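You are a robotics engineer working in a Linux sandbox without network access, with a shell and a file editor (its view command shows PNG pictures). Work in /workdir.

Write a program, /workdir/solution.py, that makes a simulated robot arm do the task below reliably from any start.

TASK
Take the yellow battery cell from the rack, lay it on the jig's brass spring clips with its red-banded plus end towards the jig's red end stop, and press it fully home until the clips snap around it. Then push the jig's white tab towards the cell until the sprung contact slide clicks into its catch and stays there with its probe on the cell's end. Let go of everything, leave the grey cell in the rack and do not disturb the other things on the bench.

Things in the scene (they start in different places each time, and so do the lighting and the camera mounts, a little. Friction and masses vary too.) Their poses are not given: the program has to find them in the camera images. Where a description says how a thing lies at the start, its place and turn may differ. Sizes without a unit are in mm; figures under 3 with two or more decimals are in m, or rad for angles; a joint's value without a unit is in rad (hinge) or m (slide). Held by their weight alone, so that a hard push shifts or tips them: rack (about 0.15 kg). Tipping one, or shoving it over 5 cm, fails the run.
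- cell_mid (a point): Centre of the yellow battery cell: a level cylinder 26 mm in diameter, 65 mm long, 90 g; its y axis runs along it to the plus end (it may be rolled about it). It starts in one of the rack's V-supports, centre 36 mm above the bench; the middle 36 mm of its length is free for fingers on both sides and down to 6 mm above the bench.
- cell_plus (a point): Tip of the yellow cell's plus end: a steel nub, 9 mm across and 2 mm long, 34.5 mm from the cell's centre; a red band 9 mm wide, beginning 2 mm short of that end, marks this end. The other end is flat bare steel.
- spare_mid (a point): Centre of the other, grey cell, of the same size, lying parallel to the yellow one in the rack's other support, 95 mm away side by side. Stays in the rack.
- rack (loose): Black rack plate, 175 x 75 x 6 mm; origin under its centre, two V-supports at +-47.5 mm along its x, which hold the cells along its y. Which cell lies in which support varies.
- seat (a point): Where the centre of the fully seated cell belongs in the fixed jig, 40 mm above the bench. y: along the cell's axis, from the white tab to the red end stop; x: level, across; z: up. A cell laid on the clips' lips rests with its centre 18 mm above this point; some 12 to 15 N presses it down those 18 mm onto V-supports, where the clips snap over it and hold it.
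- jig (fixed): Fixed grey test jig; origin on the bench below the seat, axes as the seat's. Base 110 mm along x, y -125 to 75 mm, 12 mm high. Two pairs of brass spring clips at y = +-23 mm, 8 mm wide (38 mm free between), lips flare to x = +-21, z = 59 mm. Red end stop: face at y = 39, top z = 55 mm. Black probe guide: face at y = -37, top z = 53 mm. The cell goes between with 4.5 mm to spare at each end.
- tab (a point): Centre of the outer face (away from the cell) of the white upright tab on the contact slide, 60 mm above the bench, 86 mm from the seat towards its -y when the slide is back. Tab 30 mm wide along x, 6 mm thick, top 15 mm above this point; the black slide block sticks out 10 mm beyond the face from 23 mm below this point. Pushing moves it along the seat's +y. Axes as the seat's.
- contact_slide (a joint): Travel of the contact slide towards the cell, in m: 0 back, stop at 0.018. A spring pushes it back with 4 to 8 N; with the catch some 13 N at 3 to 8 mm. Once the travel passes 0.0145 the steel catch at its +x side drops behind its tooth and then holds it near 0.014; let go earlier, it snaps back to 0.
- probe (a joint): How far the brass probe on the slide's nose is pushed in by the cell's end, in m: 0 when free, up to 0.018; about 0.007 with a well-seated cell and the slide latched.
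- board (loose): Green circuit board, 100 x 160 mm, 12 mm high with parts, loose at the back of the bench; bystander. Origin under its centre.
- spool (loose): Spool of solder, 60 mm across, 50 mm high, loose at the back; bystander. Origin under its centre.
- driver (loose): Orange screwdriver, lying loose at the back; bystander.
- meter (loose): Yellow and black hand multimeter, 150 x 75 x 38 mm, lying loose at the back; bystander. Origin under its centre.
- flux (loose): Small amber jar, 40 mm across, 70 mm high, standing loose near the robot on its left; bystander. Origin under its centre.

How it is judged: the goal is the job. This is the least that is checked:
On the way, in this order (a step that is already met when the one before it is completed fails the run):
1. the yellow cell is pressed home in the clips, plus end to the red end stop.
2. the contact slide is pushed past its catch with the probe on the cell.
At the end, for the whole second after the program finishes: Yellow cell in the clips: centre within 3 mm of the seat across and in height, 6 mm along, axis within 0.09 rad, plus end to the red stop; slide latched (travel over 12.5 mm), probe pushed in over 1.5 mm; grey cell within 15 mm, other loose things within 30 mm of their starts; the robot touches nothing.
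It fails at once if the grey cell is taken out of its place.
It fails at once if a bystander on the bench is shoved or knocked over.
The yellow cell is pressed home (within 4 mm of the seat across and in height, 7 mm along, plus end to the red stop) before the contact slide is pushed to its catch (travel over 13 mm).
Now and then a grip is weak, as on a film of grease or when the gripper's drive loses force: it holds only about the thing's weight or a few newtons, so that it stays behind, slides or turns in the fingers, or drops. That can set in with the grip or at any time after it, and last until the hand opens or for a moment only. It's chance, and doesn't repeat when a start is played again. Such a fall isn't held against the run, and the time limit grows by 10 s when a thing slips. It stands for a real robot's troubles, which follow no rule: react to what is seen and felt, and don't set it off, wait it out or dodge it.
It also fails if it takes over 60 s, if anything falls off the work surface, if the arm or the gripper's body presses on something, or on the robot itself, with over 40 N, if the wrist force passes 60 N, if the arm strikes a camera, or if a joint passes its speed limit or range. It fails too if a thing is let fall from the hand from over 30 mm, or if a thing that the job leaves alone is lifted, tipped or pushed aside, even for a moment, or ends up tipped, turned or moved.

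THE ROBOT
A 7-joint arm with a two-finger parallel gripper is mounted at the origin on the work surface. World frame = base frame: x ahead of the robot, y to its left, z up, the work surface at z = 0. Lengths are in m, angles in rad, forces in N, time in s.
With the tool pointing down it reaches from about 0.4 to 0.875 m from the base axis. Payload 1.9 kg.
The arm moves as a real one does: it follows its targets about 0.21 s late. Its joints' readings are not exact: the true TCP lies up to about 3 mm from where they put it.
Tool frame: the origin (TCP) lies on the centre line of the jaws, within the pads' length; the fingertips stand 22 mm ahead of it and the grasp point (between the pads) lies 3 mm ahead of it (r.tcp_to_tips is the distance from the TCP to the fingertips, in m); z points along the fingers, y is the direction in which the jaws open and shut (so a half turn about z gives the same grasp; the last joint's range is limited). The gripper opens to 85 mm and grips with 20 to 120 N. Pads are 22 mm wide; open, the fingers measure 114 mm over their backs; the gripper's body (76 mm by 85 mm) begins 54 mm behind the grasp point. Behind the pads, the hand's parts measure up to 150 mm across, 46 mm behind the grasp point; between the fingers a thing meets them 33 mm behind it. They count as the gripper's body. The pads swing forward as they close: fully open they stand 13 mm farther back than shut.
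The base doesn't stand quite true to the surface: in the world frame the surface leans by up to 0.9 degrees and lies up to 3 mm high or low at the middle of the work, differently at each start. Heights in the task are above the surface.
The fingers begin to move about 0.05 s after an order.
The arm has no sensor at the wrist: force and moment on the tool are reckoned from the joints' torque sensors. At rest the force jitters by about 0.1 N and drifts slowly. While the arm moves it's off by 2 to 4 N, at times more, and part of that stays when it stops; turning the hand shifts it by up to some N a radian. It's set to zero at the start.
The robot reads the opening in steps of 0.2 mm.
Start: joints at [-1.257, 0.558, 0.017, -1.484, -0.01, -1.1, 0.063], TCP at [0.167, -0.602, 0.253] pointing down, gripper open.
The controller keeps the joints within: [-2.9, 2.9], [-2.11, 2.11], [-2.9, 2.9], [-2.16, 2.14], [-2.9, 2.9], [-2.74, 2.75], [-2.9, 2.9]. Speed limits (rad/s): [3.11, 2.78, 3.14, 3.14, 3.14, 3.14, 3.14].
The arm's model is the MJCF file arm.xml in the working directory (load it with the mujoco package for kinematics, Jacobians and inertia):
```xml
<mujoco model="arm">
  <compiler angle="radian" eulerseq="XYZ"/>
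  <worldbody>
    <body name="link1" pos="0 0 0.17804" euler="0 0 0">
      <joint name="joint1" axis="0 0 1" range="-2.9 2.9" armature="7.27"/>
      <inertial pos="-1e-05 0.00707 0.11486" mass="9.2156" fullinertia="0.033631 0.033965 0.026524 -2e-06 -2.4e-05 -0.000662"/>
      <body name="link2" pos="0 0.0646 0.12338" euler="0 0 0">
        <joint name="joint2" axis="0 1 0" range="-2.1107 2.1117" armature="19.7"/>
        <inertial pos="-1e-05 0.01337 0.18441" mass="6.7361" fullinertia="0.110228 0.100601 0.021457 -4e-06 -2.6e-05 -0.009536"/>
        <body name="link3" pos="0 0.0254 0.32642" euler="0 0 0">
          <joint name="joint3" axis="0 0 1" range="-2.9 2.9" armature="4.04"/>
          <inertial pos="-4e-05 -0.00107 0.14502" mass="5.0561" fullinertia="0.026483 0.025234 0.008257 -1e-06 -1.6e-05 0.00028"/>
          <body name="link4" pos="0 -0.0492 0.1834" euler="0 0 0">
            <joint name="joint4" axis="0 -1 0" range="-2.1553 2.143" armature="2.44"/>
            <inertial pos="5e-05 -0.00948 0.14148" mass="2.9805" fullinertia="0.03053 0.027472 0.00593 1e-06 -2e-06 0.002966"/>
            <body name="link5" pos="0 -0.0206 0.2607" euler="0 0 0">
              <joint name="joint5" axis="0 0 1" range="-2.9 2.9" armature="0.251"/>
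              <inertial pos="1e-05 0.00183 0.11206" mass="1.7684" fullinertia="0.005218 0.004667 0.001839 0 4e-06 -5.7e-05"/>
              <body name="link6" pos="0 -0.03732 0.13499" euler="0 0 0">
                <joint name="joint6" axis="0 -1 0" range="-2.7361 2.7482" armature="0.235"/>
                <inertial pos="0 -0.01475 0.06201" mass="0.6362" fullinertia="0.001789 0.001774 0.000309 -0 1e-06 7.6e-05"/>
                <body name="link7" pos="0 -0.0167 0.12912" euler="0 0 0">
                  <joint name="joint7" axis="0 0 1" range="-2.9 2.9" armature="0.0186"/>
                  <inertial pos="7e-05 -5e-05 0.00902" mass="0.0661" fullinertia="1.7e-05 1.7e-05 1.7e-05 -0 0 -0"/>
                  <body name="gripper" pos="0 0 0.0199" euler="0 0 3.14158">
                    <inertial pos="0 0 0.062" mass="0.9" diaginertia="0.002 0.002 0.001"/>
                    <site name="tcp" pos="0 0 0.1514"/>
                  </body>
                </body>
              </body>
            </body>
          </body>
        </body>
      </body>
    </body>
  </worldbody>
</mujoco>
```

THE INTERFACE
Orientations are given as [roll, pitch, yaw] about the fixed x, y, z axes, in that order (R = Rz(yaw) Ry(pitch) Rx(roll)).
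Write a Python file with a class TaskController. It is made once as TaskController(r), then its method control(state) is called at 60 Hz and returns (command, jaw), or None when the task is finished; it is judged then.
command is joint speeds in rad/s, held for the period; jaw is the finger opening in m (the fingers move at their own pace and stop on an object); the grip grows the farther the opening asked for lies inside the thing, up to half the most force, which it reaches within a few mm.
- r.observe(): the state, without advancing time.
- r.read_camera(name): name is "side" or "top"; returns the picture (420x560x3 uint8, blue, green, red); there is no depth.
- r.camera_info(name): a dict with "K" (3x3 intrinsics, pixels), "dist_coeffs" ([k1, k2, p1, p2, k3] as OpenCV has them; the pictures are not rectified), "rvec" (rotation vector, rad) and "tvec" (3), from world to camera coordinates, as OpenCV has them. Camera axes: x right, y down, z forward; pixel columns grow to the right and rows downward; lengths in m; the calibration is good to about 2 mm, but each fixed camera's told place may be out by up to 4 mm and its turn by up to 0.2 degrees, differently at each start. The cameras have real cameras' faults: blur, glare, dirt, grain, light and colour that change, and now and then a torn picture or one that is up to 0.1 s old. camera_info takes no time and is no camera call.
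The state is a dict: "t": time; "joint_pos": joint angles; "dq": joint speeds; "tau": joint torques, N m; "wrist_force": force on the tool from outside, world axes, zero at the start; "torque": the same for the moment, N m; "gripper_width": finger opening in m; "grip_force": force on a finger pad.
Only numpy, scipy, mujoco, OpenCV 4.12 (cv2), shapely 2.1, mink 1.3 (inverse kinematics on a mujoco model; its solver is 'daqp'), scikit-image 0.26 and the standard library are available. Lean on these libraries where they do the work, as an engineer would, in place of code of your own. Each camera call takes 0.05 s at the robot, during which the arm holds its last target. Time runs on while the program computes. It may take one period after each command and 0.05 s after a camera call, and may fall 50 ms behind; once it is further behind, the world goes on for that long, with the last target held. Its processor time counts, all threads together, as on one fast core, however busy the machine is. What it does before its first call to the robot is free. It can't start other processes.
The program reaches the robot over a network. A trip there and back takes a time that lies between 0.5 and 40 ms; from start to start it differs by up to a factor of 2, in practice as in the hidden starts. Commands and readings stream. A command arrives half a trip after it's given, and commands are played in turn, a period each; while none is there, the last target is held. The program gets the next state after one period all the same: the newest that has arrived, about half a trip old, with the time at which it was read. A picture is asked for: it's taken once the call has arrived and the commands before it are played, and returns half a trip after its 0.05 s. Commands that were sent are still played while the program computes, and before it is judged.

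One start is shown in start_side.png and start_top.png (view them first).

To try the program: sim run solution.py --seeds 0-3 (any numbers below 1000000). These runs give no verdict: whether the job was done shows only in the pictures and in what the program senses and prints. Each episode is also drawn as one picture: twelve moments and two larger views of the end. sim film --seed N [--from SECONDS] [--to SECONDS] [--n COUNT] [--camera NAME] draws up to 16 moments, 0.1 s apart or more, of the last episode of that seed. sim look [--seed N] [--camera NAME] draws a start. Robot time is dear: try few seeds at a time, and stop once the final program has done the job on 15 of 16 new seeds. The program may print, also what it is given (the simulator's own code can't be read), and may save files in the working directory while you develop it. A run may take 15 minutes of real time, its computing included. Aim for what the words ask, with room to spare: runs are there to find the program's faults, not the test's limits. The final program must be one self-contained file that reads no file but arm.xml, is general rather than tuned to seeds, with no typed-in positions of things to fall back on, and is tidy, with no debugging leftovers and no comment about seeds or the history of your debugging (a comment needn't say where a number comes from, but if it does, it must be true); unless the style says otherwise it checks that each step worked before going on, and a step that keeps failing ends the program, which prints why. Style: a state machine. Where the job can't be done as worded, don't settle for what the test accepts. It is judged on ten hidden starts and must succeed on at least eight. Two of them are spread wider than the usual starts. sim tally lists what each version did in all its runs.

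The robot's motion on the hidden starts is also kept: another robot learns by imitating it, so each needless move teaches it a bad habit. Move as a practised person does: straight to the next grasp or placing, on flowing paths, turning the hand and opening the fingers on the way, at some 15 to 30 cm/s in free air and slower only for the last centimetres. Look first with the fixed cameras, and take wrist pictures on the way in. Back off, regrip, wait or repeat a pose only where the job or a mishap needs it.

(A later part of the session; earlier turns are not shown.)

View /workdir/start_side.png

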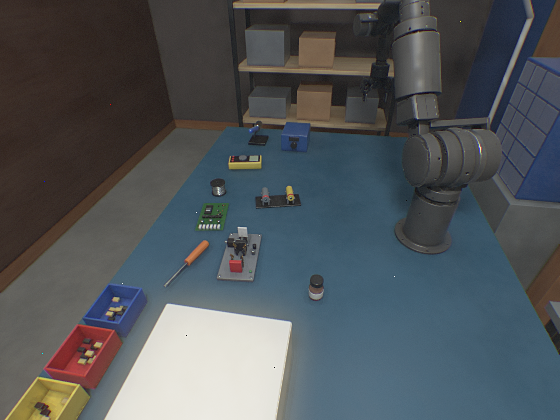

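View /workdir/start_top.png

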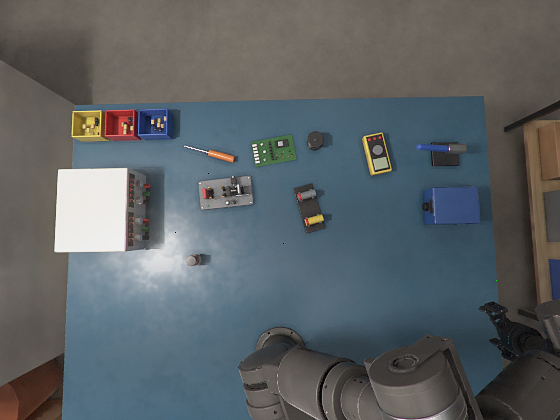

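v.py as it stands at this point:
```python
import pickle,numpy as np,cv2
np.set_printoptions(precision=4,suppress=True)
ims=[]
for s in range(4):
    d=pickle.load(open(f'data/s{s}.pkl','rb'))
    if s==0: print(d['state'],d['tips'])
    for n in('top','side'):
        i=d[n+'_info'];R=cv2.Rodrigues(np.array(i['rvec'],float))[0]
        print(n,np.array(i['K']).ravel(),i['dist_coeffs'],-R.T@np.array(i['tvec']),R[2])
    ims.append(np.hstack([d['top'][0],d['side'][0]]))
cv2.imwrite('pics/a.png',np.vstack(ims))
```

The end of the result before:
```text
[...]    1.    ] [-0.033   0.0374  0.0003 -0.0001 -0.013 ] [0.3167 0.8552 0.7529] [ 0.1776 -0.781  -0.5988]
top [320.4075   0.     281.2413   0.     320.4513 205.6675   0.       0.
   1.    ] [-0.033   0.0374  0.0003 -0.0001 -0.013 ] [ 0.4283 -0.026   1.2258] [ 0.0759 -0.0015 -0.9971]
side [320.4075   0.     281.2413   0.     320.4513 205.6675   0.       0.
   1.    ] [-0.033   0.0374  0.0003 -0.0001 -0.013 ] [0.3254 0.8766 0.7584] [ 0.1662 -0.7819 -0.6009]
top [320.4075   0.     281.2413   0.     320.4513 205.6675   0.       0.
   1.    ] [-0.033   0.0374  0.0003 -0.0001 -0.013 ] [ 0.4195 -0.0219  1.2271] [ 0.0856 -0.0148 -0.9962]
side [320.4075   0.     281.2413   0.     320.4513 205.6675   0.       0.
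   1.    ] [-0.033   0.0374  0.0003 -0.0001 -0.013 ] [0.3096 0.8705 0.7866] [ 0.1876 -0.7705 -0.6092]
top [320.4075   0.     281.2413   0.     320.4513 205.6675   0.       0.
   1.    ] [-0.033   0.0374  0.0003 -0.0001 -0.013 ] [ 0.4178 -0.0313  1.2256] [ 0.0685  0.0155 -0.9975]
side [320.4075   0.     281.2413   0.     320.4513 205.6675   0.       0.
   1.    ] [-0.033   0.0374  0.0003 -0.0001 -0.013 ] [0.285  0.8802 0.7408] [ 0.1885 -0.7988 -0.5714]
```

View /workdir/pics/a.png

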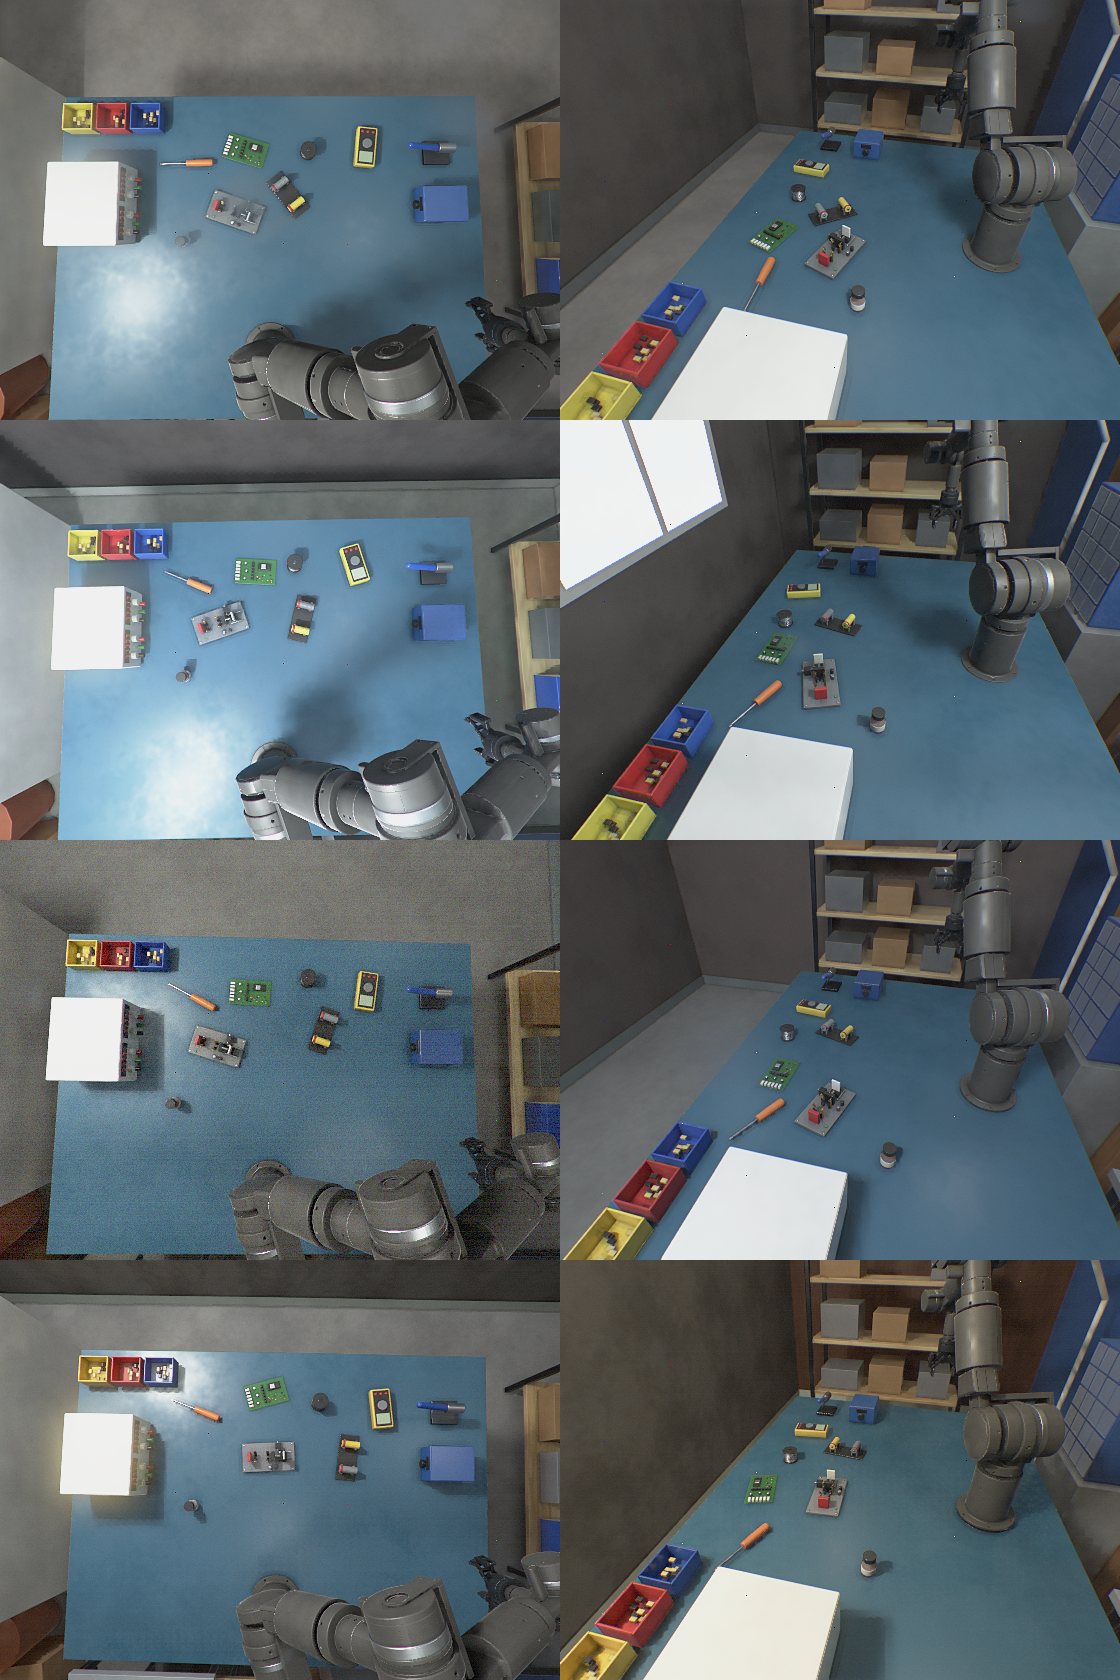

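```bash
cd /workdir; cat > v.py <<'E'
import pickle,numpy as np,cv2
C={0:[(236,212),(289,193),(276,252),(273,210)],1:[(220,202),(303,198),(261,262),(278,202)],2:[(217,206),(324,190),(266,268),(277,190)],3:[(268,197),(349,197),(267,235),(285,187)]}
rows=[]
for s in range(4):
    d=pickle.load(open(f'data/s{s}.pkl','rb'))
    row=[]
    for n,(u,v) in zip(('top','top','side','side'),C[s]):
        im=np.mean(d[n],0).astype(np.uint8)
        row.append(cv2.resize(im[v-36:v+36,u-36:u+36],None,fx=6.5,fy=6.5,interpolation=cv2.INTER_CUBIC))
    rows.append(np.hstack(row))
cv2.imwrite('pics/a.png',np.vstack(rows))
E
python v.py
```

View /workdir/pics/a.png

View /workdir/pics/look_1.png

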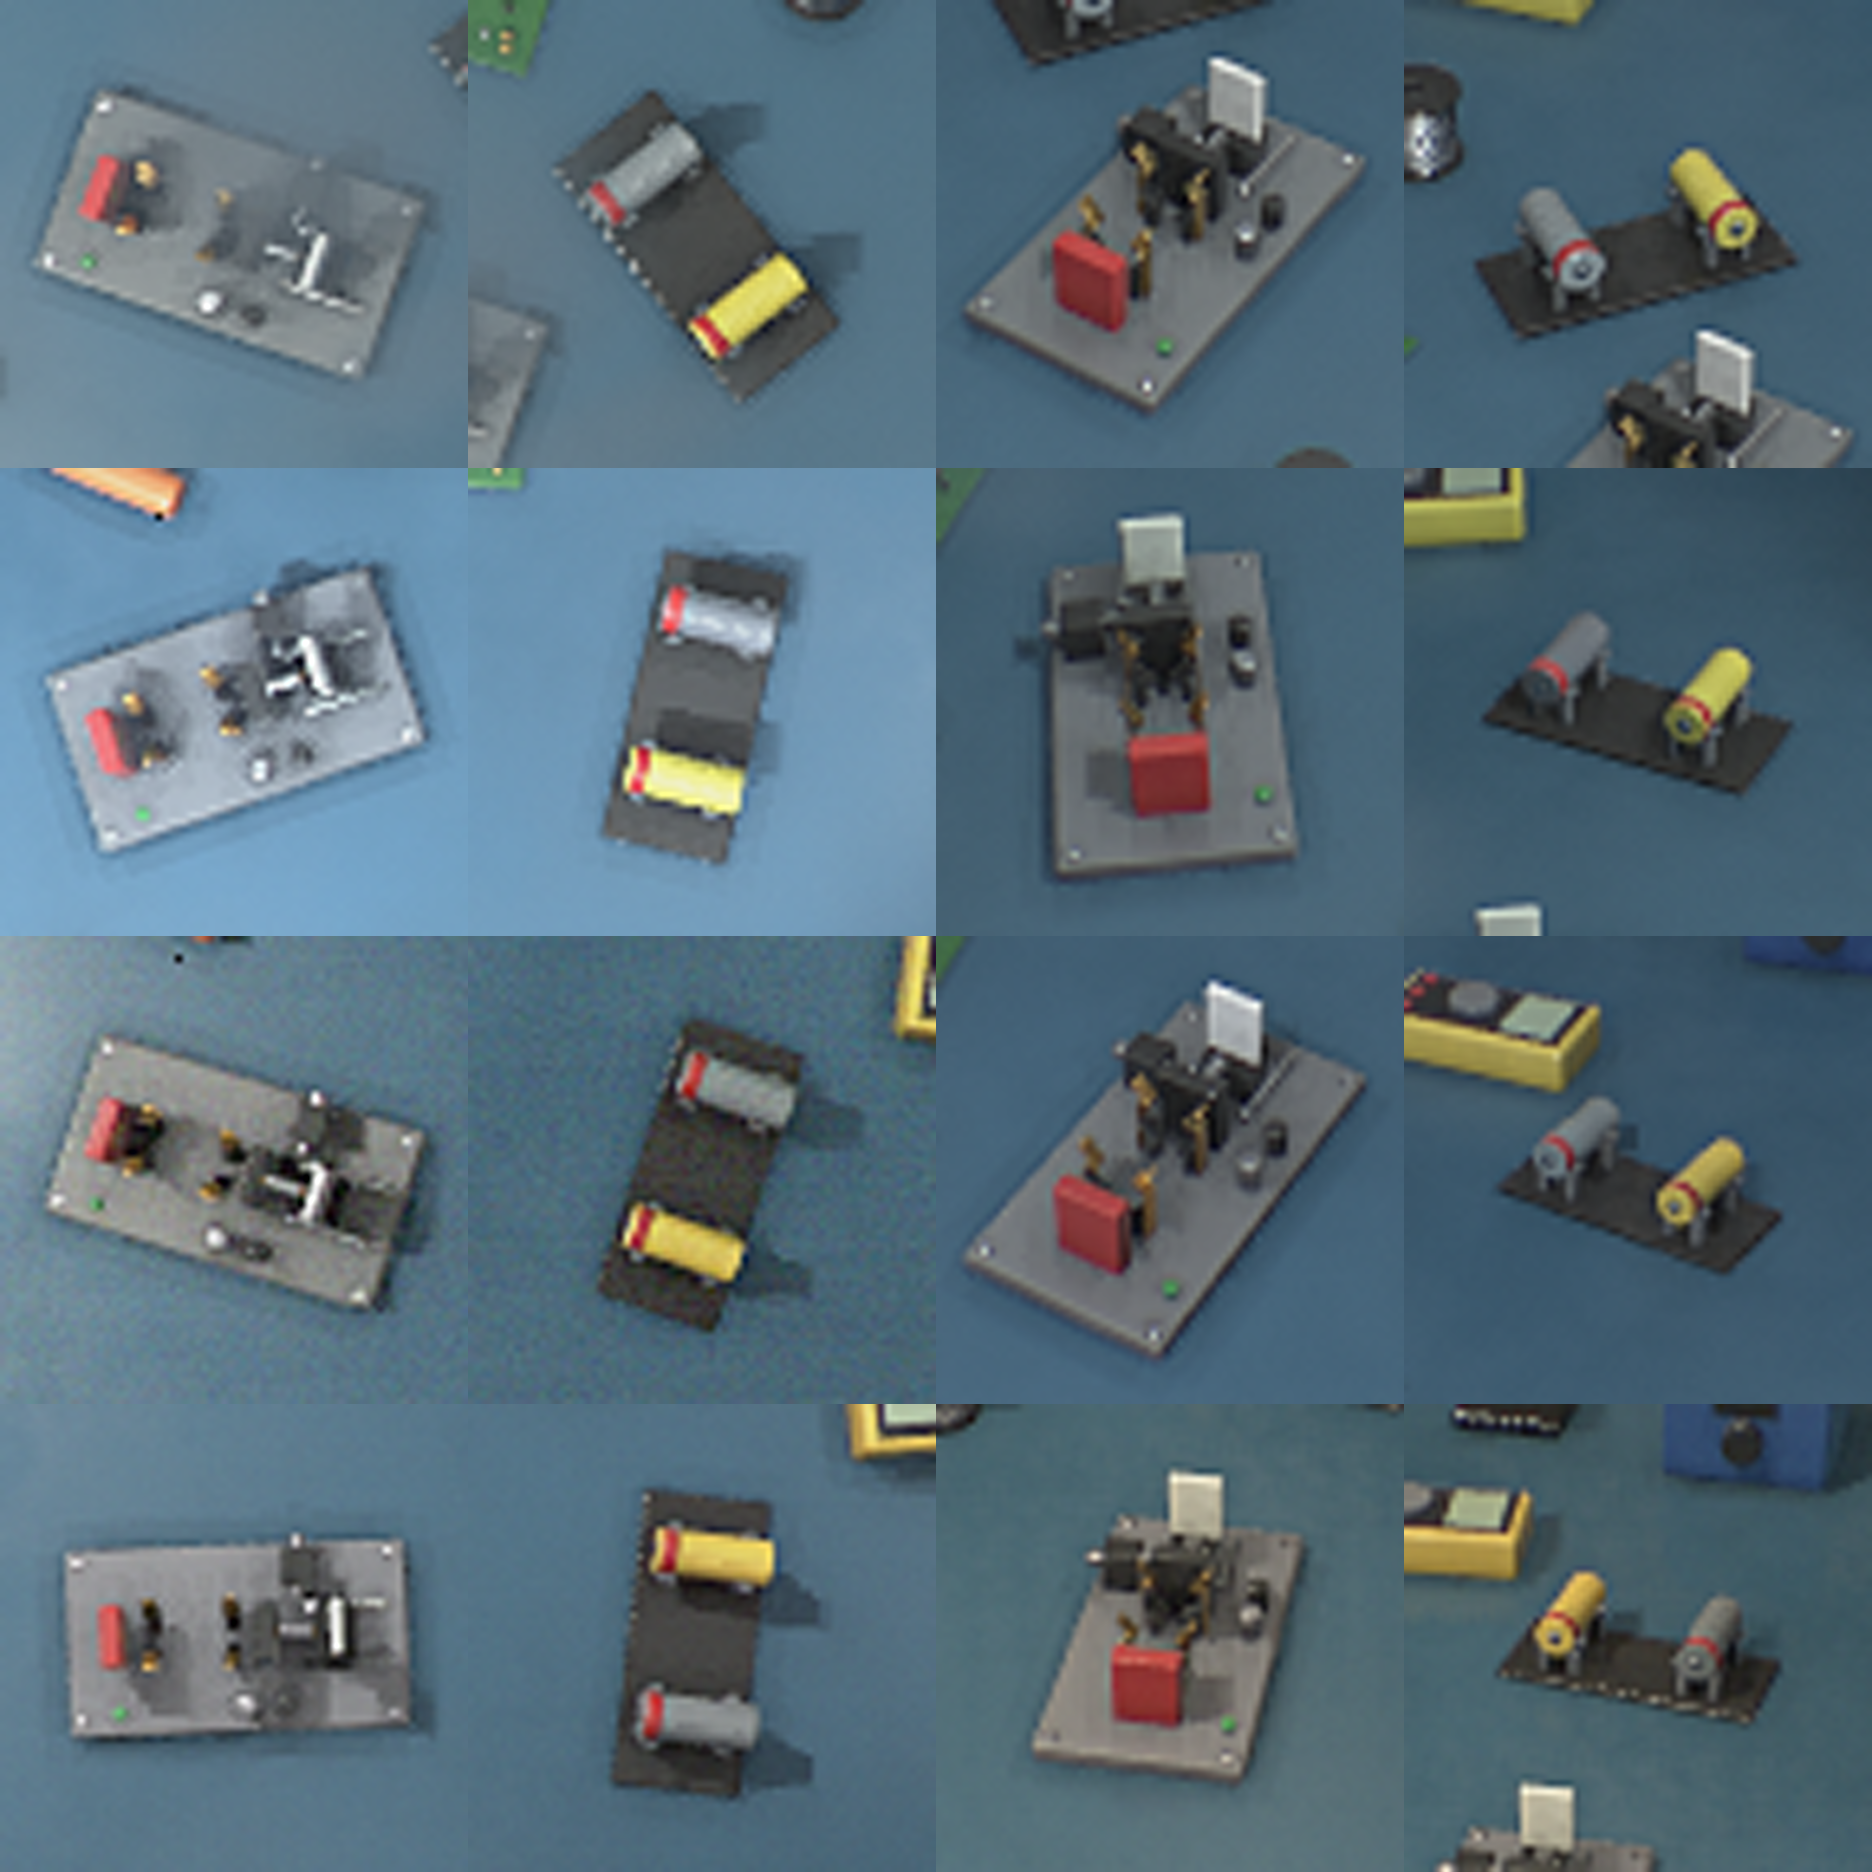

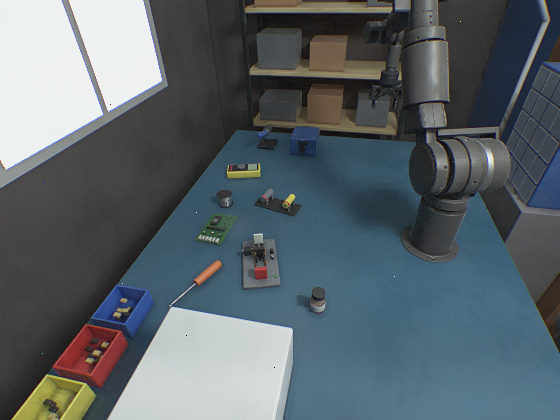

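```bash
cd /workdir; cat > run.sh <<'E'
#!/bin/bash
# usage: run.sh program seeds prefix ; files the saved logs by seed
sim run $1 --seeds $2 > out.txt
awk -v p=$3 '/^seed/{s=$2; sub(":","",s)} /FILE/{system("mv " $2 " data/" p s ".pkl")}' out.txt
grep -v FILE out.txt
E
chmod +x run.sh; ./run.sh grab.py 4-15 s | tail -2
cat > ident.py <<'E'
import numpy as np, pickle, time, os
class TaskController:
    def __init__(s, r): s.r=r; s.k=0; s.log=[]
    def control(s, st):
        k=s.k; s.k+=1
        v=np.zeros(7); jaw=0.085
        if 20<=k<60: v[:]=[.3,-.1,0,-.1,0,.1,.3]
        if 30<=k: jaw=0.04
        if 90<=k: jaw=0.0
        if 140<=k: jaw=0.05
        s.log.append((st,v,jaw))
        if k>190:
            name='data/%d.pkl'%os.getpid(); pickle.dump(s.log,open(name,'wb')); print('FILE',name); return None
        return v,jaw
E
./run.sh ident.py 0 id
python - <<'E'
import pickle,numpy as np,cv2,mujoco
np.set_printoptions(precision=4,suppress=True,linewidth=200)
L=pickle.load(open('data/id0.pkl','rb'))
q=np.array([l[0]['joint_pos'] for l in L]);v=np.array([l[1] for l in L]);q0=q[:20].mean(0);print(q0,q[:20].std(0)*1e3)
c=np.cumsum(v,0)/60
for k in list(range(0,100,2))+list(range(100,190,6)): print(k,round(L[k][0]['t'],3),c[k,0].round(4),q[k]-q0,L[k][0]['wrist_force'].round(1),L[k][2],round(L[k][0]['gripper_width'],4),round(L[k][0]['grip_force'],1))
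m=mujoco.MjModel.from_xml_path('arm.xml');d=mujoco.MjData(m);d.qpos[:]=q0;mujoco.mj_forward(m,d);print(d.site_xpos,d.site_xmat)
ims=[pickle.load(open(f'data/s{s}.pkl','rb'))['top'][0][90:300,130:410] for s in range(4,16)]
cv2.imwrite('pics/a.png',cv2.resize(np.vstack([np.hstack(ims[i:i+4]) for i in (0,4,8)]),None,fx=1.6,fy=1.6))
E
python -c "import matplotlib; print(matplotlib.__version__)"
```

View /workdir/pics/a.png

```text
  printed:
12 run
seed 0: ran (4.48 s)
  peaks (forces smoothed over 0.04 s; joint_speed as a share of its limit): {'wrist_N': 1.02, 'joint_speed': 0.1}
  printed:
seed 0 drawn, picture: /workdir/pics/film_17_0.png
1 run
[-1.2568  0.558   0.0174 -1.4848 -0.0102 -1.0996  0.0626] [0.0066 0.5032 0.0079 0.0053 0.0058 0.0055 0.0059]
0 0.0 0.0 [-0.      0.0009  0.      0.      0.     -0.      0.    ] [0. 0. 0.] 0.085 0.0855 0.0
2 0.033 0.0 [-0.      0.0008 -0.      0.     -0.      0.     -0.    ] [ 0.1 -0.  -0.2] 0.085 0.0855 0.0
4 0.067 0.0 [-0.      0.0005  0.      0.     -0.     -0.      0.    ] [ 0.1 -0.1  0. ] 0.085 0.0852 0.0
6 0.1 0.0 [ 0.      0.0002 -0.      0.      0.     -0.     -0.    ] [ 0.1 -0.2  0.1] 0.085 0.085 0.0
8 0.133 0.0 [ 0. -0. -0. -0.  0.  0.  0.] [ 0.  -0.3 -0.3] 0.085 0.085 0.0
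10 0.167 0.0 [ 0.     -0.0002  0.      0.     -0.      0.     -0.    ] [-0.3 -0.3  0.1] 0.085 0.085 0.0
12 0.2 0.0 [-0.     -0.0004 -0.     -0.      0.     -0.     -0.    ] [-0.6 -0.2 -0.1] 0.085 0.085 0.0
14 0.233 0.0 [ 0.     -0.0005  0.     -0.     -0.      0.      0.    ] [-0.7 -0.4 -0.2] 0.085 0.085 0.0
16 0.267 0.0 [-0.     -0.0005 -0.      0.      0.      0.     -0.    ] [-0.6 -0.4 -0.1] 0.085 0.085 0.0
18 0.3 0.0 [-0.     -0.0005  0.      0.      0.      0.      0.    ] [-0.6 -0.5 -0.1] 0.085 0.085 0.0
20 0.333 0.005 [-0.     -0.0005  0.     -0.      0.      0.      0.    ] [-0.6 -0.5 -0.2] 0.085 0.085 0.0
22 0.367 0.015 [ 0.     -0.0005 -0.     -0.     -0.     -0.      0.    ] [-0.6 -0.6 -0.2] 0.085 0.085 0.0
24 0.4 0.025 [ 0.     -0.0005  0.     -0.      0.     -0.     -0.    ] [-0.6 -0.5 -0.1] 0.085 0.085 0.0
26 0.433 0.035 [ 0.     -0.0005 -0.     -0.     -0.      0.      0.0001] [-0.8 -0.6 -0.5] 0.085 0.085 0.0
28 0.467 0.045 [ 0.0009 -0.001  -0.0001 -0.     -0.     -0.      0.0031] [-2.4 -0.7 -1.5] 0.085 0.085 0.0
30 0.5 0.055 [ 0.0035 -0.0019 -0.0001 -0.     -0.      0.      0.0075] [-1.5 -0.5 -1.2] 0.04 0.085 0.0
32 0.533 0.065 [ 0.008  -0.0035 -0.0001 -0.     -0.      0.0015  0.013 ] [-1.4  0.4 -1. ] 0.04 0.085 0.0
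34 0.567 0.075 [ 0.0141 -0.0056 -0.0001 -0.     -0.      0.0043  0.0195] [-1.1 -0.1 -1.5] 0.04 0.0836 0.0
36 0.6 0.085 [ 0.0217 -0.0082 -0.     -0.0012 -0.      0.0074  0.0268] [-0.8 -1.3 -0.3] 0.04 0.0795 0.0
38 0.633 0.095 [ 0.0302 -0.0111 -0.     -0.0039 -0.      0.0103  0.0348] [-0.8 -0.4 -0.3] 0.04 0.075 0.0
40 0.667 0.105 [ 0.0395 -0.0144 -0.     -0.0075 -0.      0.0132  0.0432] [-1.3 -0.5 -0.9] 0.04 0.0705 0.0
42 0.7 0.115 [ 0.0493 -0.0177 -0.     -0.0116  0.      0.0163  0.0521] [-1.1 -0.1 -1. ] 0.04 0.0659 0.0
44 0.733 0.125 [ 0.0593 -0.021  -0.     -0.0156 -0.      0.0194  0.0613] [ 0.2  0.7 -1.4] 0.04 0.061 0.0
46 0.767 0.135 [ 0.0694 -0.0244 -0.     -0.0196 -0.      0.0227  0.0707] [-1.4  0.6  0.2] 0.04 0.0561 0.0
48 0.8 0.145 [ 0.0797 -0.0277  0.     -0.0234 -0.      0.026   0.0802] [-0.5  0.2 -0.7] 0.04 0.0512 0.0
50 0.833 0.155 [ 0.0898 -0.031  -0.     -0.0271  0.      0.0294  0.0899] [-1.3  0.3  0.7] 0.04 0.046 0.0
52 0.867 0.165 [ 0.1    -0.0343  0.     -0.0307 -0.      0.0327  0.0997] [-0.9 -0.4 -0.6] 0.04 0.0412 0.0
54 0.9 0.175 [ 0.1101 -0.0375 -0.     -0.0343  0.      0.0361  0.1095] [-0.3  0.5 -1.1] 0.04 0.0401 0.0
56 0.933 0.185 [ 0.1201 -0.0407 -0.     -0.0379 -0.      0.0394  0.1194] [-0.9 -0.4 -1.1] 0.04 0.04 0.0
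58 0.967 0.195 [ 0.1302 -0.0439  0.     -0.0414  0.      0.0428  0.1294] [-0.5  0.4 -1.3] 0.04 0.04 0.0
60 1.0 0.2 [ 0.1402 -0.0472 -0.     -0.0449  0.      0.0462  0.1393] [-1.   0.1 -1. ] 0.04 0.04 0.0
62 1.033 0.2 [ 0.1501 -0.0504 -0.     -0.0484  0.      0.0495  0.1493] [-0.8  0.2 -0.3] 0.04 0.04 0.0
64 1.067 0.2 [ 0.16   -0.0537  0.     -0.0518  0.      0.0528  0.1589] [-0.4 -0.5 -0.5] 0.04 0.04 0.0
66 1.1 0.2 [ 0.1692 -0.0568  0.     -0.055   0.      0.0558  0.1675] [-0.1  0.4 -1. ] 0.04 0.04 0.0
68 1.133 0.2 [ 0.1772 -0.0596  0.     -0.0576  0.      0.0582  0.1747] [-0.   1.  -1.3] 0.04 0.04 0.0
70 1.167 0.2 [ 0.1836 -0.0619  0.0001 -0.0597  0.      0.0601  0.1806] [-0.4  0.5 -0.1] 0.04 0.04 0.0
72 1.2 0.2 [ 0.1885 -0.0637  0.     -0.0613  0.      0.0617  0.1852] [ 0.5  0.9 -0.9] 0.04 0.04 0.0
74 1.233 0.2 [ 0.192  -0.0649  0.     -0.0625  0.      0.0629  0.1889] [ 0.2 -0.4 -1. ] 0.04 0.04 0.0
76 1.267 0.2 [ 0.1945 -0.0656  0.     -0.0634  0.      0.0638  0.1917] [-0.1 -0.3  0.2] 0.04 0.04 0.0
78 1.3 0.2 [ 0.1961 -0.066   0.     -0.0641 -0.      0.0646  0.1938] [-0.9 -0.3  0.4] 0.04 0.04 0.0
80 1.333 0.2 [ 0.1971 -0.0662  0.     -0.0646  0.      0.0651  0.1954] [-1.  -0.1  0.1] 0.04 0.04 0.0
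82 1.367 0.2 [ 0.1978 -0.0662 -0.     -0.065  -0.      0.0655  0.1966] [-1.1 -0.  -0.2] 0.04 0.04 0.0
84 1.4 0.2 [ 0.1981 -0.0662 -0.     -0.0653  0.      0.0658  0.1975] [-0.8  0.5 -0.8] 0.04 0.04 0.0
86 1.433 0.2 [ 0.1984 -0.0662 -0.     -0.0655  0.      0.066   0.1982] [-0.9  0.4 -0.6] 0.04 0.04 0.0
88 1.467 0.2 [ 0.1985 -0.0662 -0.     -0.0657  0.      0.0662  0.1987] [-0.6  0.3 -0.5] 0.04 0.04 0.0
90 1.5 0.2 [ 0.1986 -0.0662 -0.     -0.0658  0.      0.0663  0.1991] [-0.7  0.4 -0.7] 0.0 0.04 0.0
92 1.533 0.2 [ 0.1987 -0.0662 -0.     -0.0659  0.      0.0664  0.1994] [-0.8  0.3 -0.4] 0.0 0.04 0.0
94 1.567 0.2 [ 0.1988 -0.0662 -0.     -0.0659  0.      0.0665  0.1995] [-0.8  0.3 -0.7] 0.0 0.0386 0.0
96 1.6 0.2 [ 0.1988 -0.0662  0.     -0.066  -0.      0.0665  0.1997] [-0.7  0.5 -0.8] 0.0 0.0341 0.0
98 1.633 0.2 [ 0.1989 -0.0662 -0.     -0.066  -0.      0.0666  0.1998] [-0.5  0.3 -0.6] 0.0 0.0292 0.0
100 1.667 0.2 [ 0.199  -0.0662 -0.     -0.0661  0.      0.0666  0.1999] [-0.4  0.6 -0.9] 0.0 0.0242 0.0
106 1.767 0.2 [ 0.1994 -0.0662 -0.     -0.0661 -0.      0.0666  0.2   ] [-0.3  0.6 -1.2] 0.0 0.0092 0.0
112 1.867 0.2 [ 0.1996 -0.0664  0.     -0.0661  0.      0.0667  0.2   ] [-0.2  0.6 -1.1] 0.0 0.0 0.0
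118 1.967 0.2 [ 0.1998 -0.0671 -0.     -0.0662 -0.      0.0667  0.2   ] [ 0.2  0.9 -1.3] 0.0 0.0 0.0
124 2.067 0.2 [ 0.1999 -0.0674  0.     -0.0661 -0.      0.0667  0.2   ] [ 0.2  0.9 -1.7] 0.0 0.0 0.0
130 2.167 0.2 [ 0.2    -0.0673 -0.     -0.0662 -0.      0.0667  0.2   ] [ 0.1  1.  -1.8] 0.0 0.0 0.0
136 2.267 0.2 [ 0.2    -0.0674 -0.     -0.0662  0.      0.0667  0.2   ] [-0.   1.  -1.7] 0.0 0.0 0.0
142 2.367 0.2 [ 0.2    -0.0673 -0.     -0.0662  0.      0.0667  0.2   ] [-0.1  1.1 -1.8] 0.05 0.0 0.0
148 2.467 0.2 [ 0.2    -0.0673 -0.     -0.0662  0.      0.0667  0.2   ] [-0.   1.1 -1.8] 0.05 0.0109 0.0
154 2.567 0.2 [ 0.2    -0.0673  0.     -0.0661  0.      0.0667  0.2   ] [ 0.   1.1 -1.7] 0.05 0.0258 0.0
160 2.667 0.2 [ 0.2    -0.0673  0.     -0.0661  0.      0.0667  0.2   ] [ 0.   1.1 -1.7] 0.05 0.0408 0.0
166 2.767 0.2 [ 0.2    -0.0673 -0.     -0.0662 -0.      0.0666  0.2   ] [ 0.   1.1 -1.9] 0.05 0.0499 0.0
172 2.867 0.2 [ 0.2    -0.0674 -0.     -0.0661 -0.      0.0667  0.2   ] [-0.   1.  -1.8] 0.05 0.0499 0.0
178 2.967 0.2 [ 0.2    -0.0674 -0.     -0.0662  0.      0.0667  0.2   ] [ 0.   1.  -1.7] 0.05 0.0499 0.0
184 3.067 0.2 [ 0.2    -0.0673 -0.     -0.0661  0.      0.0667  0.2   ] [ 0.1  1.  -1.8] 0.05 0.0499 0.0
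[[ 0.1672 -0.602   0.253 ]] [[ 0.2675 -0.9636 -0.0001 -0.9636 -0.2675  0.0007 -0.0007 -0.0001 -1.    ]]
Traceback (most recent call last):
  File "<string>", line 1, in <module>
    import matplotlib; print(matplotlib.__version__)
    ^^^^^^^^^^^^^^^^^
ModuleNotFoundError: No module named 'matplotlib'
```

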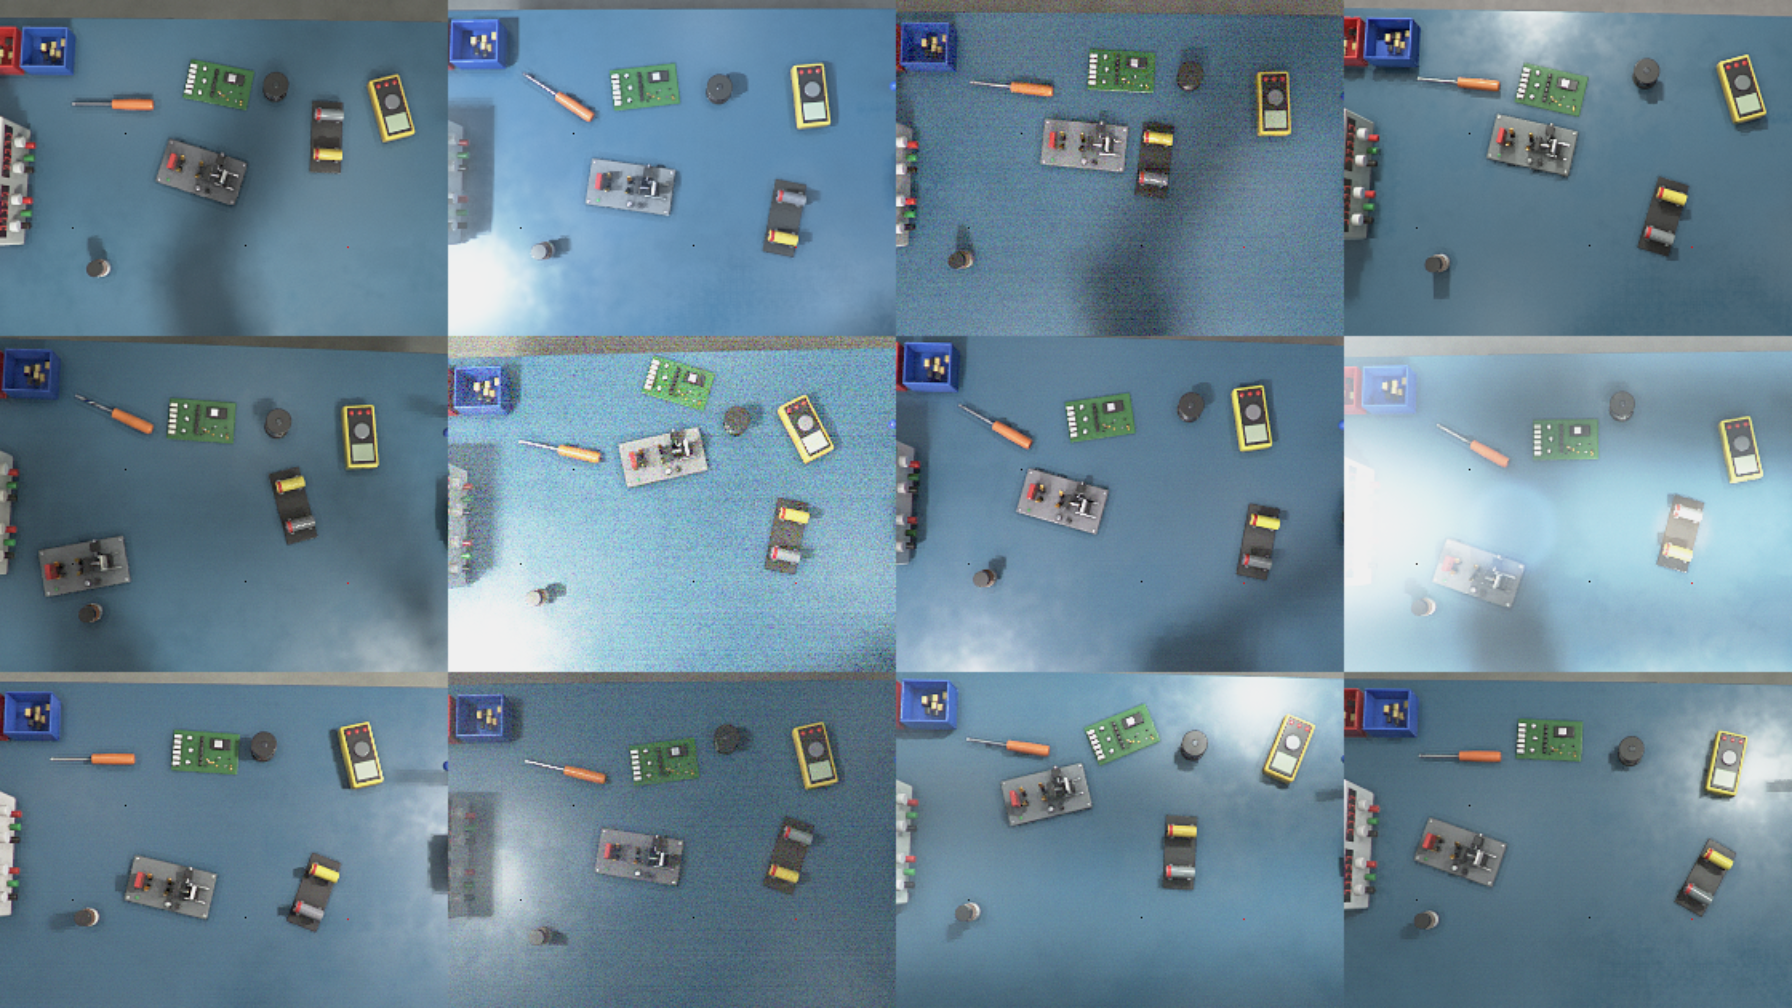

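```bash
cd /workdir; python - <<'E'
import pickle,numpy as np,cv2
ims=[pickle.load(open(f'data/s{s}.pkl','rb'))['side'][0][130:340,140:480] for s in range(4,16)]
cv2.imwrite('pics/a.png',cv2.resize(np.vstack([np.hstack(ims[i:i+3]) for i in (0,3,6,9)]),None,fx=1.8,fy=1.8))
for s in range(16):
    d=pickle.load(open(f'data/s{s}.pkl','rb'))
    for n in ('top','side'):
        a=np.array(d[n],np.float32);m=np.median(a,0)
        print(s,n,[round(float(np.abs(x-m).mean()),1) for x in a],[tuple(np.round(cv2.phaseCorrelate(x.mean(2),m.mean(2))[0],2).tolist()) for x in a[:3]])
E
```

View /workdir/pics/a.png

View /workdir/pics/film_17_0.png

```text
0 top [0.8, 0.8, 0.7, 0.8, 0.8] [(-0.03, 0.02), (-0.02, 0.01), (0.01, -0.0)]
0 side [0.7, 0.7, 0.7, 1.4, 2.6] [(-0.0, 0.01), (0.0, -0.0), (0.0, 0.0)]
1 top [0.8, 0.8, 0.8, 0.8, 0.8] [(0.0, 0.0), (0.0, -0.0), (0.0, -0.0)]
1 side [2.8, 1.3, 1.5, 1.7, 0.9] [(0.0, 0.0), (0.0, 0.0), (0.0, -0.0)]
2 top [6.2, 6.4, 6.3, 6.3, 6.4] [(0.01, 0.01), (0.01, -0.0), (0.01, -0.02)]
2 side [0.7, 1.6, 0.7, 0.7, 3.3] [(0.0, 0.0), (-0.0, -0.0), (-0.01, -0.0)]
3 top [1.8, 1.8, 1.8, 1.8, 1.8] [(-0.0, 0.0), (0.01, 0.0), (0.0, -0.01)]
3 side [1.5, 2.3, 1.5, 1.5, 1.5] [(0.0, 0.0), (-0.01, -0.0), (0.01, 0.0)]
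4 top [1.6, 3.4, 2.9, 1.9, 4.2] [(0.0, -0.0), (0.0, -0.01), (-0.0, -0.0)]
4 side [8.3, 9.0, 8.3, 8.3, 8.2] [(0.01, -0.0), (-0.02, 0.01), (0.01, -0.0)]
5 top [0.6, 0.6, 0.6, 0.6, 0.6] [(0.0, -0.0), (-0.0, -0.0), (-0.0, 0.0)]
5 side [2.1, 2.0, 2.0, 4.1, 2.0] [(0.01, 0.0), (-0.0, -0.02), (-0.01, -0.01)]
6 top [8.0, 8.3, 8.1, 8.0, 8.4] [(-0.02, 0.03), (-0.03, 0.03), (-0.0, -0.02)]
6 side [4.6, 3.1, 3.6, 3.9, 2.6] [(-0.0, 0.0), (-0.01, 0.0), (0.01, 0.01)]
7 top [0.7, 0.8, 0.8, 0.8, 0.9] [(-0.0, -0.0), (0.01, -0.0), (-0.0, 0.0)]
7 side [8.3, 1.2, 1.8, 1.8, 1.2] [(-0.0, 0.01), (0.0, -0.0), (0.01, -0.0)]
8 top [2.4, 4.4, 3.9, 2.8, 5.6] [(0.01, 0.02), (0.01, 0.01), (-0.01, -0.01)]
8 side [3.0, 2.4, 0.9, 1.8, 1.4] [(-0.0, 0.0), (-0.0, 0.0), (0.0, 0.0)]
9 top [10.6, 10.7, 10.7, 10.6, 10.7] [(-0.01, -0.01), (-0.01, 0.0), (0.01, 0.0)]
9 side [0.8, 1.0, 0.6, 4.4, 2.2] [(-0.0, -0.0), (0.0, 0.0), (0.0, -0.0)]
10 top [1.9, 1.9, 1.9, 1.9, 2.0] [(-0.03, 0.02), (-0.01, 0.01), (-0.0, -0.01)]
10 side [6.2, 2.8, 4.1, 4.7, 2.2] [(0.0, -0.0), (0.0, 0.0), (0.01, -0.0)]
11 top [6.5, 14.0, 12.0, 8.0, 18.8] [(-0.01, -0.01), (0.0, 0.02), (-0.01, 0.02)]
11 side [18.2, 8.0, 11.9, 13.1, 5.4] [(0.01, 0.03), (-0.01, 0.0), (0.01, 0.01)]
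12 top [2.0, 2.0, 2.0, 2.0, 2.0] [(-0.0, -0.0), (0.0, -0.01), (0.0, 0.01)]
12 side [7.8, 4.3, 5.0, 6.4, 3.1] [(0.0, 0.0), (-0.0, 0.01), (-0.01, -0.0)]
13 top [6.3, 6.3, 6.3, 6.3, 6.3] [(0.0, -0.0), (-0.01, -0.0), (0.0, 0.0)]
13 side [4.7, 0.8, 0.8, 0.8, 0.8] [(-0.01, -0.01), (-0.0, -0.01), (-0.01, -0.0)]
14 top [4.4, 10.2, 9.0, 5.6, 12.8] [(0.0, -0.0), (0.01, -0.01), (-0.03, -0.01)]
14 side [1.7, 1.6, 1.6, 1.6, 1.5] [(-0.0, 0.0), (0.0, -0.0), (-0.0, 0.01)]
15 top [1.4, 1.4, 1.4, 1.4, 1.4] [(-0.0, -0.0), (0.0, 0.0), (-0.0, -0.0)]
15 side [1.3, 1.9, 2.1, 1.3, 8.7] [(0.01, 0.0), (0.0, 0.0), (0.01, 0.0)]
```

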